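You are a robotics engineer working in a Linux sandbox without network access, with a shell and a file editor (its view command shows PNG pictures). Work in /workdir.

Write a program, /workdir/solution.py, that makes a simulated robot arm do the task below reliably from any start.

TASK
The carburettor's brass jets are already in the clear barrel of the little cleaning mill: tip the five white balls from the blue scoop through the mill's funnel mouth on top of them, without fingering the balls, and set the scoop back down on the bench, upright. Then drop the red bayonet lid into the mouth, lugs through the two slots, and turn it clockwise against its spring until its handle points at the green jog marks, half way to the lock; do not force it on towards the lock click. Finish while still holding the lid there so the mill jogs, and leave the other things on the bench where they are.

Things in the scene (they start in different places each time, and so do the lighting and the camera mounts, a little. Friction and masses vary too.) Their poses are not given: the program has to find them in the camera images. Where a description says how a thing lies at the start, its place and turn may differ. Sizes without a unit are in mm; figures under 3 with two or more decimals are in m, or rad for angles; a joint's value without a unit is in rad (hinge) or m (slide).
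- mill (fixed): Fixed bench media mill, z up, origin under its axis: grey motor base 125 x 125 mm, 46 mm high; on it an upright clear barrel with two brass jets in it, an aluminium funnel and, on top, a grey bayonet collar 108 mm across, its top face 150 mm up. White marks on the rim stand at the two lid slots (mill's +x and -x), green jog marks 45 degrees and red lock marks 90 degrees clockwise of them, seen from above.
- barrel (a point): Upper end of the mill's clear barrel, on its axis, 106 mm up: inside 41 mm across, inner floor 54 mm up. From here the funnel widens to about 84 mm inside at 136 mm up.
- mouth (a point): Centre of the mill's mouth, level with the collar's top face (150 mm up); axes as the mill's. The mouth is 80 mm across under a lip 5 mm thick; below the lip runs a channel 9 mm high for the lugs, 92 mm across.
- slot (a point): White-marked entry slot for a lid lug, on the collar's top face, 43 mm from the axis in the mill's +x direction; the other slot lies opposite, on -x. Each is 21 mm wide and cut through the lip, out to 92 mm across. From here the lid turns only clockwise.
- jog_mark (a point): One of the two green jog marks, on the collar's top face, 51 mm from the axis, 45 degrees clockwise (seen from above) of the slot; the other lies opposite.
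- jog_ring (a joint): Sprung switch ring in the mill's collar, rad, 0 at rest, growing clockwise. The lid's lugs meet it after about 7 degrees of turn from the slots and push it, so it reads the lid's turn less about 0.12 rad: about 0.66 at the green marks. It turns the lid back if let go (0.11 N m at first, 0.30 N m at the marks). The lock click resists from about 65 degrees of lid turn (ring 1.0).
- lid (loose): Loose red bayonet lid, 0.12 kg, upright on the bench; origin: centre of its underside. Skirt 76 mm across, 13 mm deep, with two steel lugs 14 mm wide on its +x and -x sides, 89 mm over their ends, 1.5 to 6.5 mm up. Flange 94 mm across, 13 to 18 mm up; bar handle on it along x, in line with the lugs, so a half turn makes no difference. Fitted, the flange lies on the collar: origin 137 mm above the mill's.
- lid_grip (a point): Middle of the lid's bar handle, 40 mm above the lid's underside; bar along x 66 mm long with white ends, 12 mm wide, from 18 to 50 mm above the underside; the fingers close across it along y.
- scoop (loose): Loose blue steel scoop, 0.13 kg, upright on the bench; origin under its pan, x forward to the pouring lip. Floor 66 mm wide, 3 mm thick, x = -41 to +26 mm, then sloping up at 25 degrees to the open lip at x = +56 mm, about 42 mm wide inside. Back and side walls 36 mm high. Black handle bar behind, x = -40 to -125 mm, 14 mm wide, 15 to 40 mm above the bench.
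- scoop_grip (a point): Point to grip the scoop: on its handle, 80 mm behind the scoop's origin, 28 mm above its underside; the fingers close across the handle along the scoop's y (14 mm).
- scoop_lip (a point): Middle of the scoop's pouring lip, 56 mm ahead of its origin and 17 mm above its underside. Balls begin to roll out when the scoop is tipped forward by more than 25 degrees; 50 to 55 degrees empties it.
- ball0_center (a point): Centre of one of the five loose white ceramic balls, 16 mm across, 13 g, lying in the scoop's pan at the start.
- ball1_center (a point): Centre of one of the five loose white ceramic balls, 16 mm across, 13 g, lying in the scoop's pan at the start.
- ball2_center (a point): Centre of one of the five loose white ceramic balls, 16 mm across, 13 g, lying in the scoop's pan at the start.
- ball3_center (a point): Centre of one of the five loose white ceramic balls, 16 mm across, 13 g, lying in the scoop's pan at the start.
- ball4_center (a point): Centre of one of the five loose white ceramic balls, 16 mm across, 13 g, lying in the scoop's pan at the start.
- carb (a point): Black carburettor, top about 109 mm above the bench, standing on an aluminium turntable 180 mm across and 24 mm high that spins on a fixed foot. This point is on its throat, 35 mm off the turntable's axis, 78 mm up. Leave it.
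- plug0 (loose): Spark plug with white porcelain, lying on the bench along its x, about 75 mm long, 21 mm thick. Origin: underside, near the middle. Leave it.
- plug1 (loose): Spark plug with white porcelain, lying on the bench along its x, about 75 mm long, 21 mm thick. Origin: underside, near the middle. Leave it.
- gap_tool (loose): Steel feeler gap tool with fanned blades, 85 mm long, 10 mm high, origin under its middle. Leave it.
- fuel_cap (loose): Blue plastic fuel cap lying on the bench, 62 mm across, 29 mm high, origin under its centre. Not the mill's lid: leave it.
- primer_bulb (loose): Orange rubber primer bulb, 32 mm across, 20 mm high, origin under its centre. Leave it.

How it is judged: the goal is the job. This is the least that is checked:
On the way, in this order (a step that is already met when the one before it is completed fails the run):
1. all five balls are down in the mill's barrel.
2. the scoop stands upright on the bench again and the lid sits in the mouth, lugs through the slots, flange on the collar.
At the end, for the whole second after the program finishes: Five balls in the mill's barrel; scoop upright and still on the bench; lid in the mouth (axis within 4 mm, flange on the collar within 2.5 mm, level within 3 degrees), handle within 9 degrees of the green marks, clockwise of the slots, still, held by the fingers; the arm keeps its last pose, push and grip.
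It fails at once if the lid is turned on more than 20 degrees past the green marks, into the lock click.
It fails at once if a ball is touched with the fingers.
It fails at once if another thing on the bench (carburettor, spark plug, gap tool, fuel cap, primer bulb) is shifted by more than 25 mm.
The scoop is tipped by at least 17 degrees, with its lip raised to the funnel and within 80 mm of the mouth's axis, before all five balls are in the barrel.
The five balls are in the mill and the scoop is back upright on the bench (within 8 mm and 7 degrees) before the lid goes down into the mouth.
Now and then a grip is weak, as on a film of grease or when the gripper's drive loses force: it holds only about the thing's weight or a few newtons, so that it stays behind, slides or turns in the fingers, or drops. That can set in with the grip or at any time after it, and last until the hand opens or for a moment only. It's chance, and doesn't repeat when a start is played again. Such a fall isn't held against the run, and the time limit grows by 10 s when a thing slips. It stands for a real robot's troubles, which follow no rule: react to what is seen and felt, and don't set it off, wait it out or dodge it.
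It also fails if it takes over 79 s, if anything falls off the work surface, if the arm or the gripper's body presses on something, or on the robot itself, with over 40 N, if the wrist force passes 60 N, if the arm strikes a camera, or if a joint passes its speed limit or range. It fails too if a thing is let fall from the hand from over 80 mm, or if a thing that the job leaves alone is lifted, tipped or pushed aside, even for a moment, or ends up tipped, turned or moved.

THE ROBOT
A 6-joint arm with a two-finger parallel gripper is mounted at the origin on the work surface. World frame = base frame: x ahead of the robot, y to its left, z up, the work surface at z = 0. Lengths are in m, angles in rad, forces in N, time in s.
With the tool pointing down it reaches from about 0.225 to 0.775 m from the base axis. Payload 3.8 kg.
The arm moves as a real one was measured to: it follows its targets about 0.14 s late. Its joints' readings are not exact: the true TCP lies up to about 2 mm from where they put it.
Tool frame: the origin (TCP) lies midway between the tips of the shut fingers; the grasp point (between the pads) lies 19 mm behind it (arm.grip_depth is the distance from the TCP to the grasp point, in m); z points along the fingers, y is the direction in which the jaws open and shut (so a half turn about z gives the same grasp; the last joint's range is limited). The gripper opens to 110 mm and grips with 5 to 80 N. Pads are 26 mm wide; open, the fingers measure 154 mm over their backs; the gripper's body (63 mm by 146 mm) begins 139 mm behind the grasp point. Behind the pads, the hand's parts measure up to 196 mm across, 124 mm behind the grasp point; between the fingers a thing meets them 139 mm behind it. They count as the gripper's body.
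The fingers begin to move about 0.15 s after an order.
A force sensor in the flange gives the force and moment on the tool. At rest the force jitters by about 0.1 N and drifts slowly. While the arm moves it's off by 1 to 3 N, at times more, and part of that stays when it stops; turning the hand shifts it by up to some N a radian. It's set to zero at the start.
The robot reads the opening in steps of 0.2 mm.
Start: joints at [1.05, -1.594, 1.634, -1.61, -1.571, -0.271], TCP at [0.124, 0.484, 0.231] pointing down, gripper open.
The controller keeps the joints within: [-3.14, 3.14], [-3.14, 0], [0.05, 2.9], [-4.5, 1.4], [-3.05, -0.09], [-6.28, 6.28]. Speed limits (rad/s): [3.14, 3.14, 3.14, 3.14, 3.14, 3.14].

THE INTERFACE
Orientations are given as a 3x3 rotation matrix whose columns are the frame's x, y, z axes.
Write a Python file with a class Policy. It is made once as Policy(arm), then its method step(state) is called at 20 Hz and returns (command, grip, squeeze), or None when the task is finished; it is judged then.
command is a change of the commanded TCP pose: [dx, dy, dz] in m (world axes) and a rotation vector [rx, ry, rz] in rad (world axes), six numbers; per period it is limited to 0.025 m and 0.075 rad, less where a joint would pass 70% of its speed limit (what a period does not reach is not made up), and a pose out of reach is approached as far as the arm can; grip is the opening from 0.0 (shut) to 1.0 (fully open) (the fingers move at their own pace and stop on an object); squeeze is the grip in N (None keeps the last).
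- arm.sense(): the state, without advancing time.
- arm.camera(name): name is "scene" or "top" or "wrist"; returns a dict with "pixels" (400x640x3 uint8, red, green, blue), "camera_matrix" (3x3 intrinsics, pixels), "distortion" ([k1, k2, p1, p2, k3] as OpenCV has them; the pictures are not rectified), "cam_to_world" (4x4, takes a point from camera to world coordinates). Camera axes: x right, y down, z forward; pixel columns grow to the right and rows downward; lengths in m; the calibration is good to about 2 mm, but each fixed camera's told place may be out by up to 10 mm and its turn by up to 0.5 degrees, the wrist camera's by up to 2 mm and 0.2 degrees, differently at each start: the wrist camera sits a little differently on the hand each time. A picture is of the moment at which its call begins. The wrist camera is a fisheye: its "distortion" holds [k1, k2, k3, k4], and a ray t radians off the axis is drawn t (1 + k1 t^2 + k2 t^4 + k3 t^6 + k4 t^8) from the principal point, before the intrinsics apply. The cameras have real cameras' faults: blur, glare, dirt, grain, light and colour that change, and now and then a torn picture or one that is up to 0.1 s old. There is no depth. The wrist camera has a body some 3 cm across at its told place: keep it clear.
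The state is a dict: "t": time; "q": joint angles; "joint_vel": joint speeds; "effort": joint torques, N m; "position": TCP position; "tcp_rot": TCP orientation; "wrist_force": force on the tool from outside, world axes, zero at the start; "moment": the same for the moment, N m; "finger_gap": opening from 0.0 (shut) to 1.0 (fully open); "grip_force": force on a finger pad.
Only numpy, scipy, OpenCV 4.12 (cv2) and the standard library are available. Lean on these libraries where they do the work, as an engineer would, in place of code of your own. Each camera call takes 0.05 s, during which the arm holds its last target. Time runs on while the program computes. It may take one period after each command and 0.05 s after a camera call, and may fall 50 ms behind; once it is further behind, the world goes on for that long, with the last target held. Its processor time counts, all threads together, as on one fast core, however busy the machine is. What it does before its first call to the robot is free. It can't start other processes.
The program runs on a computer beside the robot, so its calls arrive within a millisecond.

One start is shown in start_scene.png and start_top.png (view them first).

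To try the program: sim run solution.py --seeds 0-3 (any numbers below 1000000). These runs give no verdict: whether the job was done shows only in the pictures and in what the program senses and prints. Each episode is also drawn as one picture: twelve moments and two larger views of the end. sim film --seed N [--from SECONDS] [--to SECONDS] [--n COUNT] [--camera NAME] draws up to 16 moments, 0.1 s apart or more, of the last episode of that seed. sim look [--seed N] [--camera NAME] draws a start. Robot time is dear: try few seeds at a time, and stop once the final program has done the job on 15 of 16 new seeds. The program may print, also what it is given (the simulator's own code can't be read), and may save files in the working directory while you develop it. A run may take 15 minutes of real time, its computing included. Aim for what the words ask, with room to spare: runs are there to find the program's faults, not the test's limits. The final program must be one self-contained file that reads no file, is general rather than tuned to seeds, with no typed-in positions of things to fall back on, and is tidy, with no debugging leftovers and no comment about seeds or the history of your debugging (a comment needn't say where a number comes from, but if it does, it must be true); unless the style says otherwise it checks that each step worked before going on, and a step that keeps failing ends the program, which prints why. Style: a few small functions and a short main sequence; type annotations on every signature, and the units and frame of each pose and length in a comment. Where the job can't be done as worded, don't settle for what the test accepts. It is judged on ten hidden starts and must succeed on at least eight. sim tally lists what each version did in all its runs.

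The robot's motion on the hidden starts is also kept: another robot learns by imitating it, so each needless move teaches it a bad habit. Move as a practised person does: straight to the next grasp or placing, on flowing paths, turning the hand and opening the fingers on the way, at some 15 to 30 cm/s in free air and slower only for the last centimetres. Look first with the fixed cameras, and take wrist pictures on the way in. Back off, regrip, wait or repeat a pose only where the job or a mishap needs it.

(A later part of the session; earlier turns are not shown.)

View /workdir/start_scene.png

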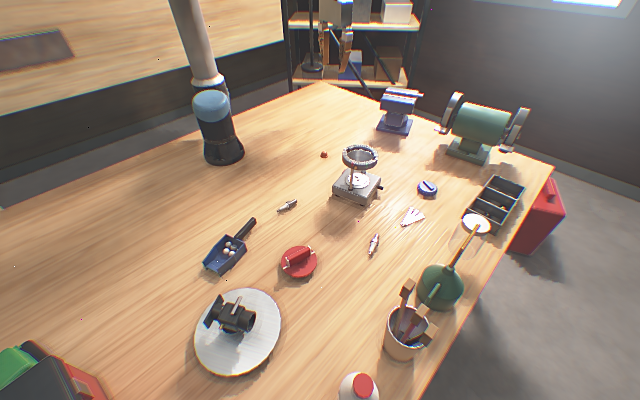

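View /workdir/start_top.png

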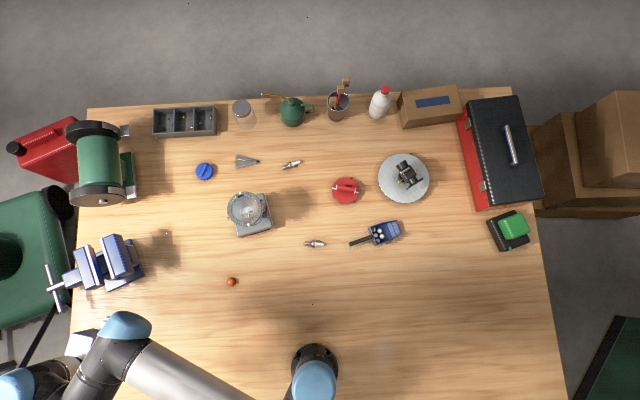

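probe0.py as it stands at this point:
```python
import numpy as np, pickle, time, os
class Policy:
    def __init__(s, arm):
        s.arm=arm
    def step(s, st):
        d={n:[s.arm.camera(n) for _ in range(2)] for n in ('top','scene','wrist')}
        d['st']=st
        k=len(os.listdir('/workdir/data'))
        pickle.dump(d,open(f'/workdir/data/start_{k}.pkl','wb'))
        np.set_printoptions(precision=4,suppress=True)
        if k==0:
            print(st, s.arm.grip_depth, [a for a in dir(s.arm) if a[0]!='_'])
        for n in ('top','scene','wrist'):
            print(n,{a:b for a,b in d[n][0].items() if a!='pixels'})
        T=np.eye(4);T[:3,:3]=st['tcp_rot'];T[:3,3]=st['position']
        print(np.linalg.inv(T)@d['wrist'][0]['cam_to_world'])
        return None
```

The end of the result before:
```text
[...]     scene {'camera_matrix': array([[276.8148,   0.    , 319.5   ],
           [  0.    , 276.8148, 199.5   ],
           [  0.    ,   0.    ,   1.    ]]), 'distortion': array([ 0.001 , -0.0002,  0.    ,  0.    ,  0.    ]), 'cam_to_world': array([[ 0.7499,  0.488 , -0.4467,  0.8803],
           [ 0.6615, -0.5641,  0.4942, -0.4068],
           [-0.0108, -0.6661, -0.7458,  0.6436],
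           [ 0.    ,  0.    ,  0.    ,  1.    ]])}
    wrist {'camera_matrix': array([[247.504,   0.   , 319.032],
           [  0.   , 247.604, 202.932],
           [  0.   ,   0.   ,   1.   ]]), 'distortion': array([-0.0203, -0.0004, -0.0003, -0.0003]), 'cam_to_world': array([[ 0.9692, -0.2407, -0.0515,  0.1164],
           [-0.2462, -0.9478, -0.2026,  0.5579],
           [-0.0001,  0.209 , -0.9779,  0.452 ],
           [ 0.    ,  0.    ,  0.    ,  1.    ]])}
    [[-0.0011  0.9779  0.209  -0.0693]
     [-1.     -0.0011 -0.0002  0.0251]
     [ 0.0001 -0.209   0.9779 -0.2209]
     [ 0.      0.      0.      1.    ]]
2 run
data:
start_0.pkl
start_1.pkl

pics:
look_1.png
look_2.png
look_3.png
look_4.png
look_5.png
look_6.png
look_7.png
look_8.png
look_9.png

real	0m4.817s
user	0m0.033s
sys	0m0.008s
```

```bash
cd /workdir; sim run probe0.py --seeds 2-15 >/dev/null; cat > v.py <<'E'
import numpy as np,cv2,pickle
def project(c,P):
    T=c['cam_to_world'];p=(P.reshape(-1,3)-T[:3,3])@T[:3,:3]
    if len(c['distortion'])==4: uv=cv2.fisheye.projectPoints(p[None],np.zeros(3),np.zeros(3),c['camera_matrix'],c['distortion'])[0]
    else: uv=cv2.projectPoints(p,np.zeros(3),np.zeros(3),c['camera_matrix'],c['distortion'])[0]
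    return uv.reshape(*P.shape[:-1],2)
def ortho(c,x0,x1,y0,y1,z,res):
    X,Y=np.meshgrid(np.arange(x1,x0,-res),np.arange(y1,y0,-res),indexing='ij')
    uv=project(c,np.dstack([X,Y,0*X+z])).astype(np.float32)
    return cv2.remap(c['pixels'],uv,None,cv2.INTER_CUBIC)
def save(n,ims,cols):
    ims=list(ims)
    while len(ims)%cols: ims.append(ims[0]*0)
    cv2.imwrite(n,np.vstack([np.hstack(ims[i:i+cols]) for i in range(0,len(ims),cols)])[...,::-1])
E
python3 -c "
from v import *
D=[pickle.load(open(f'data/start_{i}.pkl','rb')) for i in range(16)]
save('m.png',[ortho(d['top'][0],.3,.75,-.4,.35,.03,.0015) for d in D],4)
save('m2.png',[cv2.resize(d['scene'][0]['pixels'][110:330,170:450],None,fx=1.75,fy=1.75,interpolation=cv2.INTER_CUBIC) for d in D],4)
"
```

View /workdir/m.png

View /workdir/m2.png

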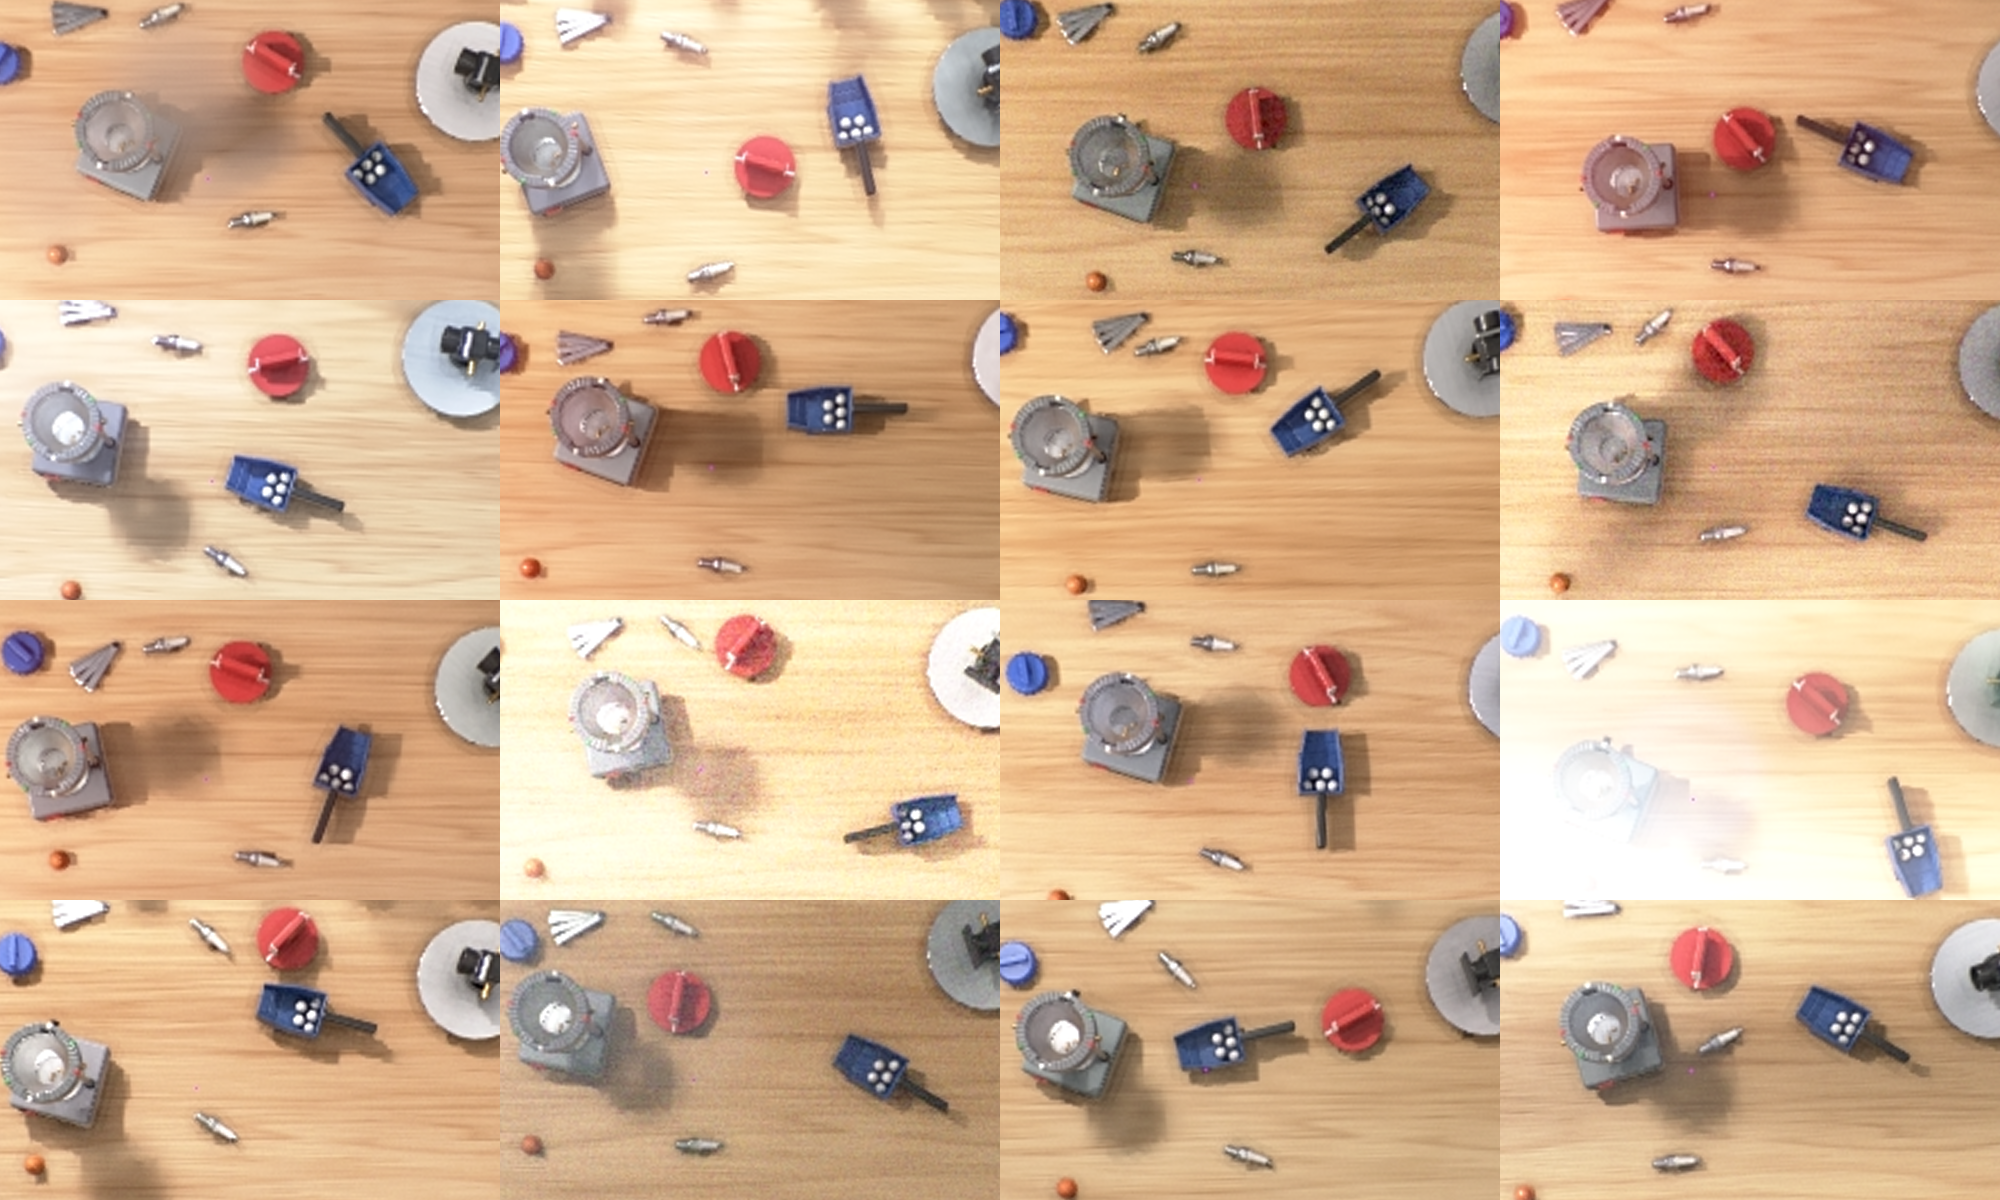

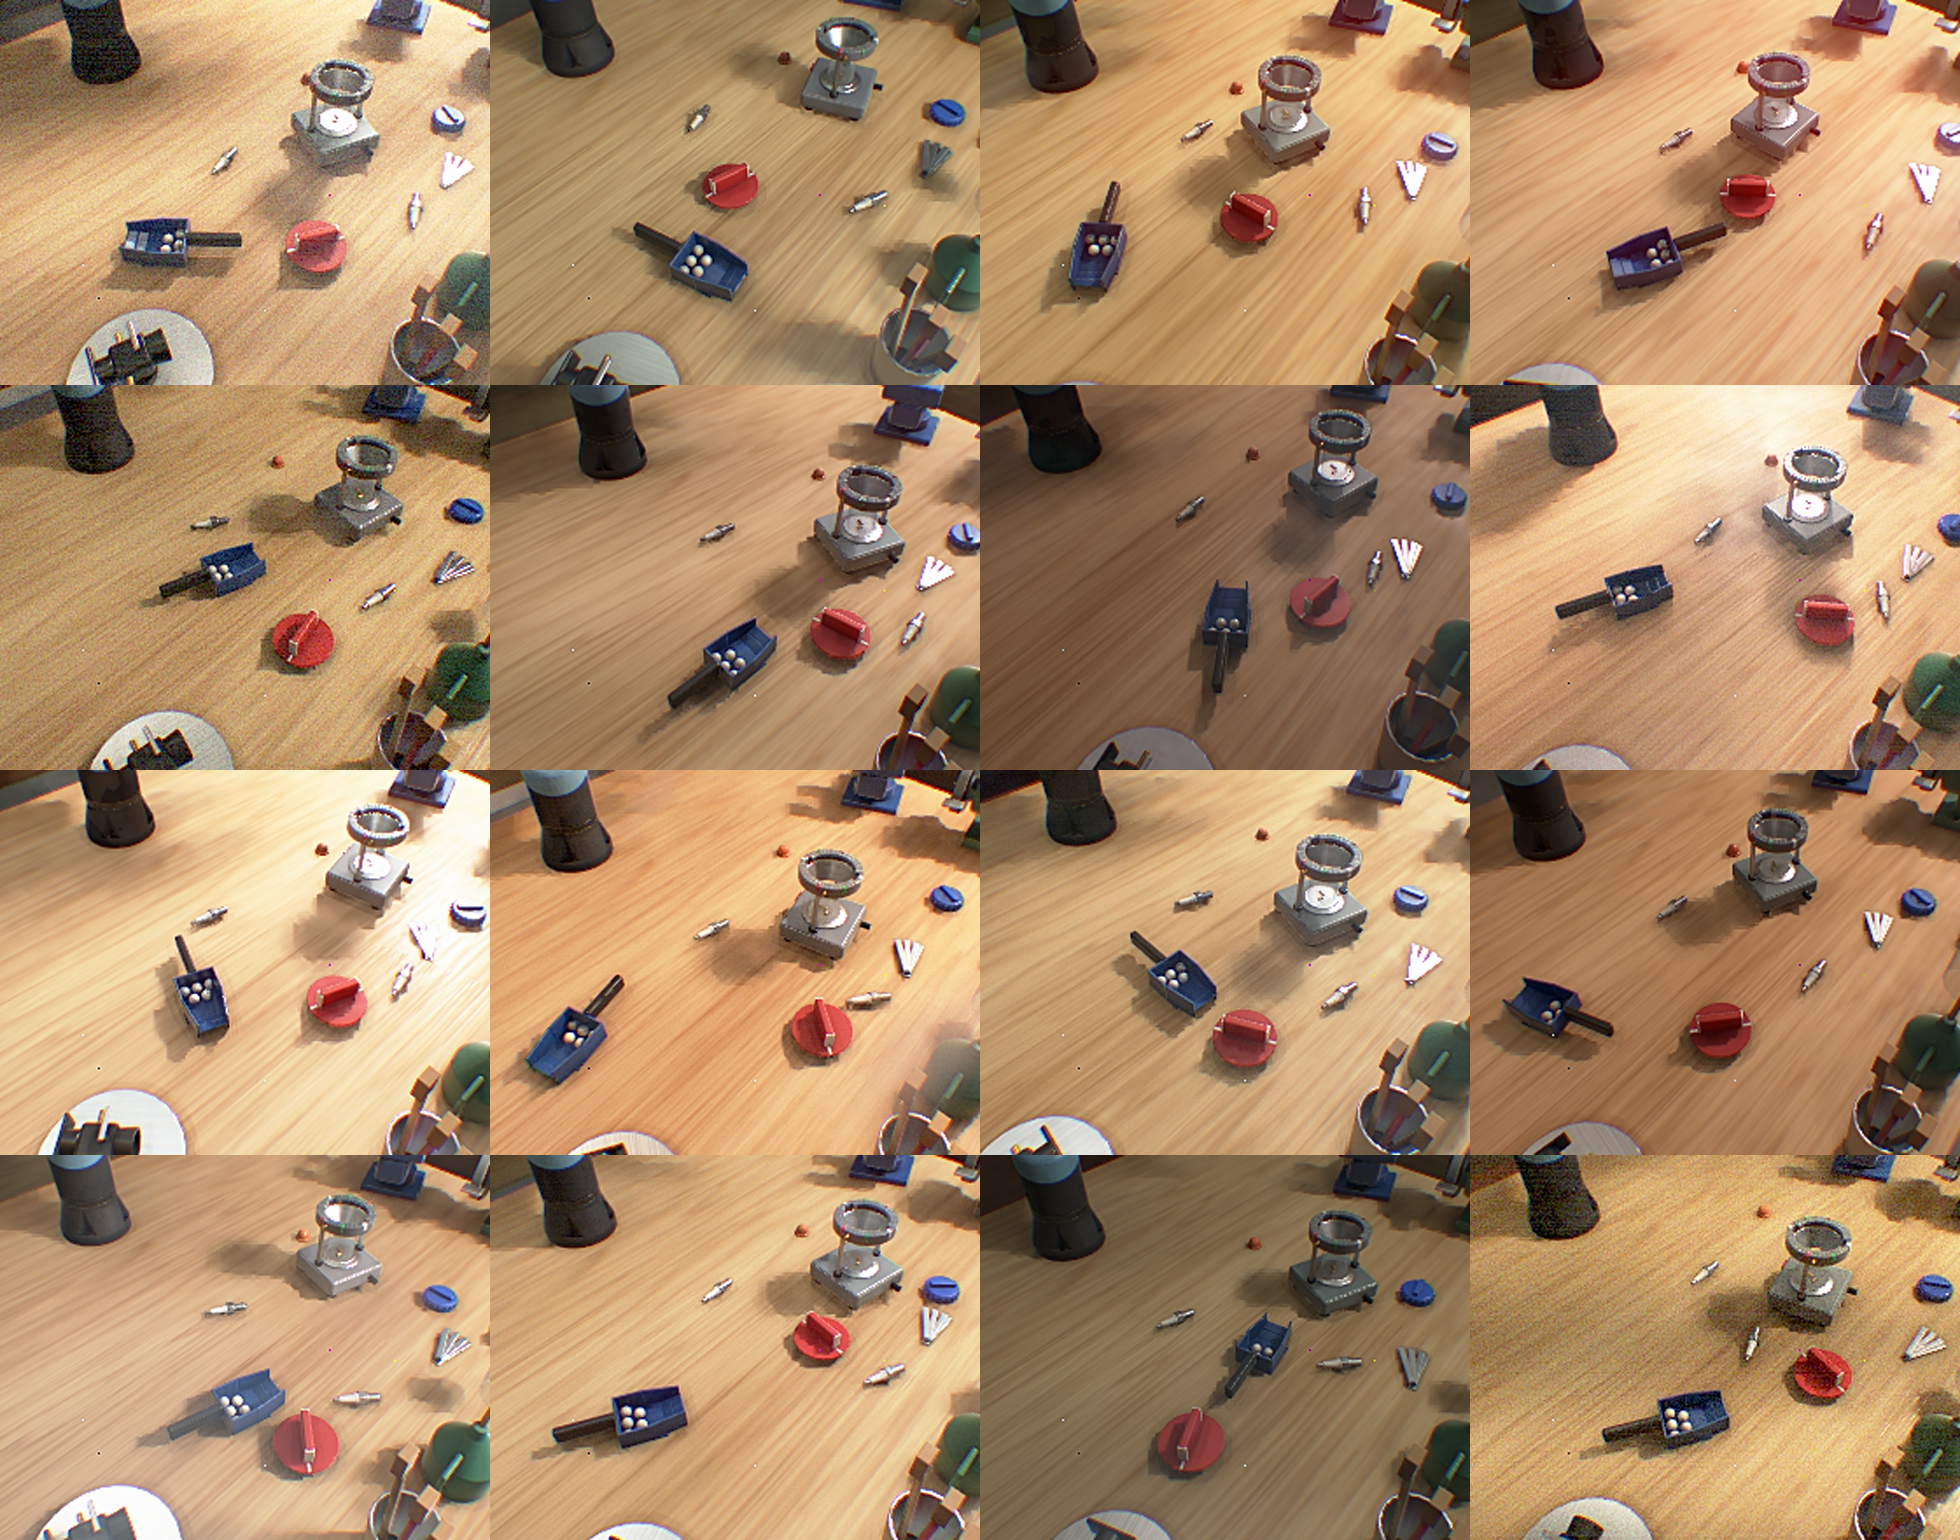

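```bash
cd /workdir; cat > probe1.py <<'E'
import numpy as np, pickle, os
from scipy.spatial.transform import Rotation as Rot
def rot(yaw,pitch): return Rot.from_euler('ZY',[yaw,pitch]).as_matrix()@np.diag([-1.,1,-1])
class Policy:
    def __init__(s, arm):
        s.arm=arm; s.g=None; s.log=[]; s.pics=[]; s.grip=1.; s.sq=40
    def step(s, st):
        s.st=st
        if s.g is None:
            R=st['tcp_rot']; s.pose=np.r_[st['position'],np.arctan2(-R[1,0],-R[0,0]),0]; s.p=st['position'].copy(); s.R=R.copy(); s.g=s.main()
        try: next(s.g)
        except StopIteration:
            pickle.dump((s.log,s.pics),open('/workdir/data/p1.pkl','wb')); return None
        R=rot(*s.pose[3:]); d=np.r_[s.pose[:3]-s.p,Rot.from_matrix(R@s.R.T).as_rotvec()]; s.p=s.pose[:3].copy(); s.R=R
        s.log.append((st,s.pose.copy()))
        return d,s.grip,s.sq
    def pic(s,tag): 
        st=s.arm.sense(); s.pics.append((tag,st,s.arm.camera('wrist')))
    def go(s,p,T,tag=None,wait=8,every=0):
        a=s.pose.copy(); n=int(T*20)
        for i in range(1,n+1):
            s.pose=a+(np.array(p)-a)*(1-np.cos(np.pi*i/n))/2
            if every and i%every==0: s.pic(tag+'_mv')
            yield
        for i in range(wait): yield
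        if tag: s.pic(tag)
    def main(s):
        yaw=np.radians(-141)+2*np.pi; u=np.array([np.cos(yaw),np.sin(yaw)])
        g=np.array([.487,-.217])-.07*u
        yield from s.go([.52,.09,.22,np.pi/2,0],2.5,'mill',every=10)
        yield from s.go([.52,.02,.22,np.pi/2,0],.8,'mill2')
        s.grip=.5
        yield from s.go([.655,-.06,.12,2.4,0],1.8,'lid')
        yield from s.go([*g,.12,yaw,0],2,'scoop',every=10)
        yield from s.go([*g,.06,yaw,0],1,'scoop2')
        yield from s.go([*g,.009,yaw,0],1,'scoop3')
        s.grip=0
        yield from s.go([*g,.009,yaw,0],1,'closed')
        yield from s.go([*g,.08,yaw,0],1,'lift')
        yield from s.go([*g,.009,yaw,0],1,'down')
        yield from s.go([*g,.007,yaw,0],1,'press')
        yield from s.go([*g,.009,yaw,0],.5)
        s.grip=.5
        yield from s.go([*g,.009,yaw,0],.5)
E
sim run probe1.py --seeds 0; python3 -c "
from v import *
log,pics=pickle.load(open('data/p1.pkl','rb'))
print([p[0] for p in pics])
save('m.png',[p[2]['pixels'] for p in pics if p[0] in 'mill mill2 lid scoop scoop2 scoop3 closed lift press'.split()],3)
np.set_printoptions(precision=3,suppress=True,linewidth=200)
for st,p in log[::3]: print(round(st['t'],2),p[:3],(st['position']-p[:3])*1000,st['wrist_force'].round(1),st['moment'],round(st['finger_gap']*110,1),round(st['grip_force'],1))
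"
```

View /workdir/m.png

```text
seed 0: ran (21.15 s)
  peaks (forces smoothed over 0.04 s; joint_speed as a share of its limit): {'wrist_N': 10.48, 'joint_speed': 0.4}
seed 0 drawn, picture: /workdir/pics/film_17_0.png
1 run
['mill_mv', 'mill_mv', 'mill_mv', 'mill_mv', 'mill_mv', 'mill', 'mill2', 'lid', 'scoop_mv', 'scoop_mv', 'scoop_mv', 'scoop_mv', 'scoop', 'scoop2', 'scoop3', 'closed', 'lift', 'down', 'press']
0.0 [0.124 0.484 0.231] [-0.391  0.389  0.011] [0. 0. 0.] [-0.    -0.001  0.001] 109.9 0.0
0.15 [0.13  0.478 0.231] [-5.696  5.675  0.158] [-0.5  0.6  0.1] [0.058 0.072 0.014] 109.9 0.0
0.3 [0.142 0.466 0.231] [-13.485  13.375   0.315] [-1.3  0.4  0.2] [ 0.074  0.109 -0.004] 109.9 0.0
0.45 [0.161 0.447 0.23 ] [-21.098  21.101   0.608] [-0.6  0.7  0.5] [ 0.082  0.107 -0.001] 109.9 0.0
0.65 [0.186 0.422 0.229] [-26.746  26.824   0.805] [-1.6  2.1  0.3] [0.139 0.152 0.002] 109.9 0.0
0.8 [0.216 0.393 0.229] [-33.665  33.944   0.998] [-1.7  1.  -0.5] [0.083 0.103 0.003] 109.9 0.0
0.95 [0.249 0.36  0.228] [-38.38   38.953   1.189] [-1.8 -0.4 -0.7] [ 0.054  0.09  -0.003] 109.9 0.0
1.15 [0.285 0.324 0.227] [-37.119  37.575   1.133] [-1.6  1.4 -0.1] [ 0.169  0.232 -0.012] 109.9 0.0
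1.3 [0.322 0.287 0.226] [-43.068  43.862   1.318] [-2.9  0.5 -0.3] [ 0.073  0.103 -0.011] 109.9 0.0
1.45 [0.359 0.25  0.225] [-43.836  44.86    1.309] [-1.7 -0.8 -0.3] [ 0.019  0.054 -0.006] 109.9 0.0
1.65 [0.395 0.215 0.224] [-33.515  34.263   0.915] [-0.6  0.8  0.3] [-0.087 -0.05   0.009] 109.9 0.0
1.8 [0.428 0.182 0.223] [-38.822  39.528   1.219] [-2.9  1.1 -0.4] [ 0.049  0.117 -0.011] 109.9 0.0
1.95 [0.457 0.152 0.222] [-35.779  36.519   1.132] [-0.4  0.4 -0.7] [-0.005  0.028  0.007] 109.9 0.0
2.1 [0.482 0.128 0.221] [-30.45   31.052   1.004] [-2.3  0.1  0.6] [-0.038  0.031 -0.001] 109.9 0.0
2.3 [0.501 0.109 0.221] [-22.168  22.356   0.652] [-2.9  1.6  0.5] [0.044 0.118 0.004] 109.9 0.0
2.45 [0.514 0.096 0.22 ] [-16.421  16.568   0.528] [-2.4  0.9 -0.4] [-0.043  0.023 -0.004] 109.9 0.0
2.6 [0.52 0.09 0.22] [-8.63   8.684  0.212] [-2.5 -0.5 -0.3] [-0.081  0.004  0.008] 109.9 0.0
2.8 [0.52 0.09 0.22] [-1.109  1.059 -0.05 ] [-2.2  0.2 -0.5] [-0.034  0.068  0.002] 109.9 0.0
2.95 [0.52 0.09 0.22] [-0.13   0.133  0.001] [-2.6  0.4 -0.1] [-0.001  0.078 -0.008] 109.9 0.0
3.1 [0.52 0.09 0.22] [-0.     0.005  0.017] [-2.5  0.6 -0.2] [-0.005  0.085  0.006] 109.9 0.0
3.3 [0.52  0.084 0.22 ] [0.003 5.725 0.03 ] [-2.5  0.8 -0.3] [ 0.069  0.094 -0.009] 109.9 0.0
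3.45 [0.52  0.068 0.22 ] [-0.003 16.522  0.009] [-3.1  1.2  0.4] [0.144 0.095 0.004] 109.9 0.0
3.6 [0.52  0.048 0.22 ] [ 0.066 23.021  0.046] [-3.2  0.9 -1.1] [ 0.084  0.11  -0.01 ] 109.9 0.0
3.75 [0.52 0.03 0.22] [ 0.1   21.914  0.017] [-2.7  0.6 -0.7] [ 0.009  0.109 -0.004] 109.9 0.0
3.9 [0.52  0.021 0.22 ] [ 0.085 13.435 -0.004] [-2.4 -0.5 -0.9] [-0.077  0.088 -0.011] 109.9 0.0
4.05 [0.52 0.02 0.22] [ 0.041  3.079 -0.014] [-2.6 -0.  -0.2] [-0.099  0.077 -0.011] 109.9 0.0
4.2 [0.52 0.02 0.22] [0.023 0.349 0.016] [-2.5  0.6  0.1] [-0.004  0.102  0.003] 109.9 0.0
4.35 [0.52 0.02 0.22] [0.001 0.057 0.013] [-2.4  0.4 -0.1] [ 0.02   0.096 -0.012] 109.9 0.0
4.55 [0.522 0.019 0.218] [-2.217  1.35   1.67 ] [-2.5  1.  -0.1] [ 0.022  0.107 -0.008] 109.9 0.0
4.7 [0.529 0.015 0.213] [-6.977  4.213  5.301] [-3.4  0.5  0.5] [0.041 0.145 0.005] 84.1 0.0
4.85 [0.54  0.008 0.205] [-11.788   7.064   8.908] [-3.4 -0.3 -0.2] [0.049 0.162 0.004] 56.3 0.0
5.0 [0.554 0.    0.195] [-15.842   9.49   11.945] [-3.7 -0.1  0.2] [ 0.029  0.193 -0.005] 55.1 0.0
5.15 [ 0.57  -0.01   0.183] [-18.832  11.274  14.158] [-6.8 -0.4 -0.9] [ 0.019  0.206 -0.004] 55.1 0.0
5.3 [ 0.588 -0.02   0.17 ] [-20.54   12.289  15.432] [-4.8 -0.4 -0.6] [ 0.004  0.196 -0.002] 55.1 0.0
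5.45 [ 0.605 -0.03   0.157] [-20.82   12.45   15.664] [-7.1 -0.6  0.5] [-0.024  0.234  0.003] 55.1 0.0
5.6 [ 0.621 -0.04   0.145] [-19.722  11.773  14.804] [-7.8 -0.9  0.5] [-0.043  0.242  0.018] 55.1 0.0
5.75 [ 0.635 -0.048  0.135] [-17.269  10.313  12.914] [-7.9 -2.4  0.4] [-0.062  0.254  0.009] 55.1 0.0
5.9 [ 0.646 -0.055  0.127] [-13.656   8.125  10.139] [-9.  -3.9  0.8] [-0.117  0.279  0.018] 55.1 0.0
6.05 [ 0.653 -0.059  0.122] [-9.104  5.383  6.69 ] [-9.3 -3.   0.1] [-0.139  0.28   0.022] 55.1 0.0
6.2 [ 0.655 -0.06   0.12 ] [-3.914  2.321  2.86 ] [-9.3 -3.5  0.2] [-0.15   0.272  0.016] 55.1 0.0
6.35 [ 0.655 -0.06   0.12 ] [-0.705  0.37   0.357] [-9.7 -3.2  0.3] [-0.136  0.315  0.028] 55.1 0.0
6.5 [ 0.655 -0.06   0.12 ] [-0.088  0.061  0.03 ] [-9.8 -3.1  0.2] [-0.106  0.33   0.036] 55.1 0.0
6.65 [ 0.655 -0.06   0.12 ] [0.17  0.181 0.038] [-10.   -3.3   0. ] [-0.107  0.345  0.027] 55.1 0.0
6.85 [ 0.652 -0.063  0.12 ] [2.547 2.535 0.034] [-9.4 -3.1  0.3] [-0.082  0.304  0.009] 55.1 0.0
7.0 [ 0.647 -0.068  0.12 ] [ 5.959  5.971 -0.012] [-9.9 -3.  -0.1] [-0.102  0.318  0.016] 55.1 0.0
7.15 [ 0.638 -0.077  0.12 ] [ 9.242  9.219 -0.011] [-9.8 -3.5  0.8] [-0.125  0.314  0.017] 55.1 0.0
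7.35 [ 0.628 -0.087  0.12 ] [11.49  11.387  0.03 ] [-9.6 -4.6  0.7] [-0.125  0.301  0.021] 55.1 0.0
7.5 [ 0.616 -0.099  0.12 ] [14.061 13.946  0.013] [-11.1  -5.6   0.4] [-0.158  0.358  0.037] 55.1 0.0
7.65 [ 0.603 -0.112  0.12 ] [15.479 15.276  0.015] [-12.3  -8.   -0.2] [-0.256  0.388  0.045] 55.1 0.0
7.85 [ 0.589 -0.125  0.12 ] [14.082 13.88   0.06 ] [-10.8  -8.7   0.3] [-0.251  0.317  0.056] 55.1 0.0
8.0 [ 0.576 -0.138  0.12 ] [15.325 15.151  0.019] [-12.6 -10.8   0. ] [-0.353  0.401  0.086] 55.1 0.0
8.15 [ 0.565 -0.15   0.12 ] [14.27  14.075  0.048] [-12.6 -13.1  -0.2] [-0.43   0.401  0.096] 55.1 0.0
8.35 [ 0.555 -0.159  0.12 ] [9.404 9.25  0.037] [-11.8 -15.3   0.5] [-0.53   0.4    0.126] 55.1 0.0
8.5 [ 0.548 -0.167  0.12 ] [9.109 9.013 0.051] [-10.2 -14.4  -0.1] [-0.501  0.368  0.113] 55.1 0.0
8.65 [ 0.543 -0.171  0.12 ] [6.224 6.146 0.026] [-10.1 -17.3  -0.7] [-0.575  0.368  0.124] 55.1 0.0
8.8 [ 0.541 -0.173  0.12 ] [2.662 2.615 0.035] [ -9.2 -16.2  -0.3] [-0.581  0.355  0.139] 55.1 0.0
9.0 [ 0.541 -0.173  0.12 ] [0.255 0.251 0.024] [ -9.6 -16.8   0.2] [-0.588  0.328  0.151] 55.1 0.0
9.15 [ 0.541 -0.173  0.12 ] [0.028 0.04  0.022] [ -9.5 -16.8  -0. ] [-0.572  0.328  0.157] 55.1 0.0
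9.3 [ 0.541 -0.173  0.12 ] [0.02  0.036 0.371] [ -9.4 -16.8   0. ] [-0.589  0.314  0.143] 55.1 0.0
9.5 [ 0.541 -0.173  0.114] [ 0.039 -0.015  5.269] [ -9.6 -16.7   0.1] [-0.584  0.325  0.154] 55.1 0.0
9.65 [ 0.541 -0.173  0.104] [ 0.07  -0.014 11.505] [ -9.2 -17.4   0.7] [-0.576  0.343  0.137] 55.1 0.0
9.8 [ 0.541 -0.173  0.09 ] [ 0.115 -0.039 15.581] [ -9.2 -16.3   0.5] [-0.573  0.323  0.138] 55.1 0.0
9.95 [ 0.541 -0.173  0.076] [ 0.078 -0.04  16.275] [ -9.6 -16.4   0. ] [-0.581  0.328  0.156] 55.1 0.0
10.1 [ 0.541 -0.173  0.066] [ 0.057  0.009 13.422] [ -8.8 -16.4   0.4] [-0.562  0.309  0.141] 55.1 0.0
10.25 [ 0.541 -0.173  0.06 ] [-0.033  0.049  7.657] [-10.2 -16.4   0. ] [-0.575  0.316  0.131] 55.1 0.0
10.4 [ 0.541 -0.173  0.06 ] [-0.071  0.046  1.687] [ -9.6 -16.1  -0.2] [-0.558  0.32   0.155] 55.1 0.0
10.55 [ 0.541 -0.173  0.06 ] [-0.046  0.023  0.176] [ -9.2 -16.1   0. ] [-0.556  0.331  0.149] 55.1 0.0
10.7 [ 0.541 -0.173  0.06 ] [-0.01   0.032  0.018] [ -9.1 -16.2   0.1] [-0.573  0.326  0.135] 55.1 0.0
10.9 [ 0.541 -0.173  0.057] [0.028 0.006 2.732] [ -9.2 -16.2   0.5] [-0.558  0.334  0.144] 55.1 0.0
11.05 [ 0.541 -0.173  0.049] [ 0.08  -0.039  8.172] [ -8.8 -16.4   0.4] [-0.564  0.319  0.148] 55.1 0.0
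11.2 [ 0.541 -0.173  0.038] [ 0.05 -0.02 12.35] [ -9.9 -16.   -0.1] [-0.569  0.327  0.136] 55.1 0.0
11.35 [ 0.541 -0.173  0.027] [ 0.078 -0.029 13.981] [ -9.9 -16.4   0.3] [-0.542  0.336  0.142] 55.1 0.0
11.5 [ 0.541 -0.173  0.016] [ 0.041 -0.015 12.564] [ -9.5 -16.6  -1.2] [-0.55   0.321  0.139] 55.1 0.0
11.65 [ 0.541 -0.173  0.01 ] [-0.019  0.025  8.366] [ -9.1 -16.5   0.7] [-0.578  0.32   0.158] 55.1 0.0
11.8 [ 0.541 -0.173  0.009] [-0.064  0.053  2.667] [ -9.  -16.4  -0.1] [-0.577  0.319  0.123] 55.1 0.0
11.95 [ 0.541 -0.173  0.009] [-0.058  0.06   0.316] [ -8.6 -16.6  -0.4] [-0.589  0.31   0.135] 55.1 0.0
12.1 [ 0.541 -0.173  0.009] [-0.001  0.039  0.04 ] [ -9.1 -16.7  -0.3] [-0.577  0.304  0.143] 55.1 0.0
12.3 [ 0.541 -0.173  0.009] [-0.001  0.019  0.005] [ -9.1 -16.4  -0.2] [-0.575  0.315  0.124] 55.1 0.0
12.45 [ 0.541 -0.173  0.009] [-0.002 -0.003 -0.005] [ -9.  -16.6  -0. ] [-0.573  0.308  0.139] 46.0 0.0
12.6 [ 0.541 -0.173  0.009] [0.018 0.023 0.029] [ -8.8 -16.5  -0. ] [-0.596  0.293  0.14 ] 11.8 40.0
12.75 [ 0.541 -0.173  0.009] [-0.001 -0.001  0.01 ] [ -9.3 -16.5   0.1] [-0.587  0.31   0.141] 11.8 40.0
12.9 [ 0.541 -0.173  0.009] [ 0.008 -0.001  0.026] [ -9.1 -16.2   0.1] [-0.595  0.311  0.14 ] 11.8 40.0
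13.05 [ 0.541 -0.173  0.009] [-0.027  0.023 -0.005] [ -9.2 -16.4  -0.1] [-0.595  0.314  0.138] 11.8 40.0
13.2 [ 0.541 -0.173  0.009] [0.005 0.013 0.026] [ -9.  -16.3   0.1] [-0.579  0.31   0.143] 11.8 40.0
13.35 [ 0.541 -0.173  0.009] [-0.019  0.004 -0.002] [ -9.1 -16.4   0.1] [-0.595  0.321  0.134] 11.8 40.0
13.5 [ 0.541 -0.173  0.009] [ 0.026 -0.018  0.041] [ -9.1 -16.5  -0.1] [-0.602  0.318  0.139] 11.8 40.0
13.65 [ 0.541 -0.173  0.009] [-0.003  0.034 -0.43 ] [ -9.2 -16.1  -0.1] [-0.586  0.311  0.133] 11.8 40.0
13.85 [ 0.541 -0.173  0.016] [-0.13   0.099 -6.294] [ -9.3 -16.4  -2.2] [-0.519  0.22   0.146] 11.8 40.0
14.0 [ 0.541 -0.173  0.028] [ -0.227   0.179 -13.824] [ -9.3 -15.9  -2.2] [-0.473  0.205  0.144] 11.8 40.0
14.15 [ 0.541 -0.173  0.044] [ -0.178   0.145 -18.646] [ -9.5 -15.5  -2.8] [-0.489  0.205  0.139] 11.8 40.0
14.3 [ 0.541 -0.173  0.061] [ -0.079   0.112 -19.451] [ -9.3 -16.1  -2.3] [-0.513  0.216  0.149] 11.8 40.0
14.45 [ 0.541 -0.173  0.073] [ -0.013   0.088 -16.084] [ -9.5 -16.4  -2.5] [-0.503  0.224  0.149] 11.8 40.0
14.6 [ 0.541 -0.173  0.08 ] [ 0.023  0.03  -9.222] [ -9.2 -16.2  -1.9] [-0.514  0.222  0.156] 11.8 40.0
14.75 [ 0.541 -0.173  0.08 ] [ 0.048  0.045 -2.124] [ -9.6 -16.7  -1.9] [-0.497  0.225  0.15 ] 11.8 40.0
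14.9 [ 0.541 -0.173  0.08 ] [-0.041  0.107 -0.376] [ -9.5 -16.8  -2.3] [-0.497  0.21   0.144] 11.8 40.0
15.05 [ 0.541 -0.173  0.08 ] [-0.088  0.096 -0.182] [ -9.1 -16.7  -2.2] [-0.509  0.215  0.139] 11.8 40.0
15.25 [ 0.541 -0.173  0.076] [-0.074  0.114  3.582] [ -9.2 -16.4  -2. ] [-0.493  0.234  0.127] 11.8 40.0
15.4 [ 0.541 -0.173  0.065] [-0.     0.08  11.157] [ -9.4 -16.7  -1.5] [-0.512  0.248  0.141] 11.8 40.0
15.55 [ 0.541 -0.173  0.05 ] [ 0.047  0.028 17.069] [ -9.5 -17.4  -2.2] [-0.495  0.235  0.142] 11.8 40.0
15.7 [ 0.541 -0.173  0.034] [ 0.007  0.037 19.244] [ -9.2 -16.3  -1.4] [-0.478  0.224  0.141] 11.8 40.0
15.85 [ 0.541 -0.173  0.019] [-0.052  0.075 17.262] [ -9.4 -16.3  -2. ] [-0.495  0.241  0.145] 11.8 40.0
16.0 [ 0.541 -0.173  0.011] [-0.142  0.123 11.421] [ -9.4 -16.5  -1.8] [-0.495  0.222  0.145] 11.8 40.0
16.15 [ 0.541 -0.173  0.009] [-0.136  0.122  3.619] [ -9.1 -16.6  -3. ] [-0.515  0.202  0.139] 11.8 40.0
16.3 [ 0.541 -0.173  0.009] [-0.163  0.104  0.332] [ -9.3 -16.5  -0.4] [-0.55   0.387  0.121] 11.8 40.0
16.45 [ 0.541 -0.173  0.009] [-0.027  0.044  0.051] [-10.  -16.1   0.7] [-0.548  0.47   0.123] 11.8 40.0
16.65 [ 0.541 -0.173  0.009] [-0.023  0.041  0.059] [-10.  -16.    1.1] [-0.532  0.516  0.108] 11.8 40.0
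16.8 [ 0.541 -0.173  0.009] [-0.019  0.001  0.305] [ -9.9 -16.    1.8] [-0.533  0.499  0.099] 11.8 40.0
16.95 [ 0.541 -0.173  0.008] [ 0.083 -0.053  0.639] [-10.3 -15.9   4. ] [-0.409  0.673  0.104] 11.8 40.0
17.1 [ 0.541 -0.173  0.008] [ 0.211 -0.003  0.871] [ -9.8 -14.9   5.9] [-0.213  0.628  0.091] 11.8 40.0
17.25 [ 0.541 -0.173  0.007] [ 0.359 -0.008  0.997] [-10.2 -14.6   7.3] [-0.072  0.527  0.082] 11.8 40.0
17.4 [ 0.541 -0.173  0.007] [ 0.516 -0.046  1.031] [ -9.7 -14.7   8.8] [0.003 0.442 0.081] 11.8 40.0
17.55 [ 0.541 -0.173  0.007] [ 0.589 -0.059  0.888] [ -9.1 -14.5   9.2] [0.046 0.425 0.064] 11.8 40.0
17.7 [ 0.541 -0.173  0.007] [ 0.626 -0.021  0.793] [ -9.2 -14.3   9.8] [0.138 0.436 0.093] 11.8 40.0
17.85 [ 0.541 -0.173  0.007] [ 0.651 -0.041  0.805] [ -9.6 -14.1   9.6] [0.159 0.471 0.079] 11.8 40.0
18.0 [ 0.541 -0.173  0.007] [ 0.651 -0.034  0.746] [ -9.3 -14.   10.2] [0.159 0.462 0.083] 11.8 40.0
18.2 [ 0.541 -0.173  0.008] [ 0.655 -0.058  0.167] [ -9.2 -14.6   8.6] [0.024 0.358 0.112] 11.8 40.0
18.35 [ 0.541 -0.173  0.009] [ 0.416 -0.098 -0.512] [ -8.6 -17.    2.5] [-0.6    0.03   0.172] 11.8 40.0
18.5 [ 0.541 -0.173  0.009] [ 0.123 -0.081 -0.425] [ -9.5 -17.7   0.3] [-0.74   0.247  0.177] 11.8 40.0
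18.65 [ 0.541 -0.173  0.009] [ 0.021 -0.018 -0.087] [ -9.3 -16.9  -1.2] [-0.627  0.219  0.155] 11.8 40.0
18.8 [ 0.541 -0.173  0.009] [-0.031  0.039 -0.064] [ -9.4 -17.   -1.6] [-0.613  0.198  0.138] 11.8 40.0
18.95 [ 0.541 -0.173  0.009] [-0.027  0.054 -0.08 ] [ -9.3 -16.9  -1.3] [-0.596  0.199  0.156] 11.8 40.0
19.1 [ 0.541 -0.173  0.009] [-0.059  0.045 -0.092] [ -9.1 -17.   -1.3] [-0.606  0.181  0.155] 11.8 40.0
19.25 [ 0.541 -0.173  0.009] [-0.02  -0.004  0.012] [ -9.4 -16.6   0. ] [-0.576  0.325  0.139] 48.9 0.0
19.4 [ 0.541 -0.173  0.009] [-0.004  0.018  0.001] [ -9.7 -17.   -0. ] [-0.592  0.323  0.154] 54.8 0.0
19.55 [ 0.541 -0.173  0.009] [0.02  0.001 0.026] [ -9.6 -16.8  -0.3] [-0.582  0.312  0.137] 55.1 0.0
19.7 [ 0.541 -0.173  0.009] [-0.008  0.015  0.019] [ -9.3 -16.7  -0.5] [-0.579  0.325  0.137] 55.1 0.0
```

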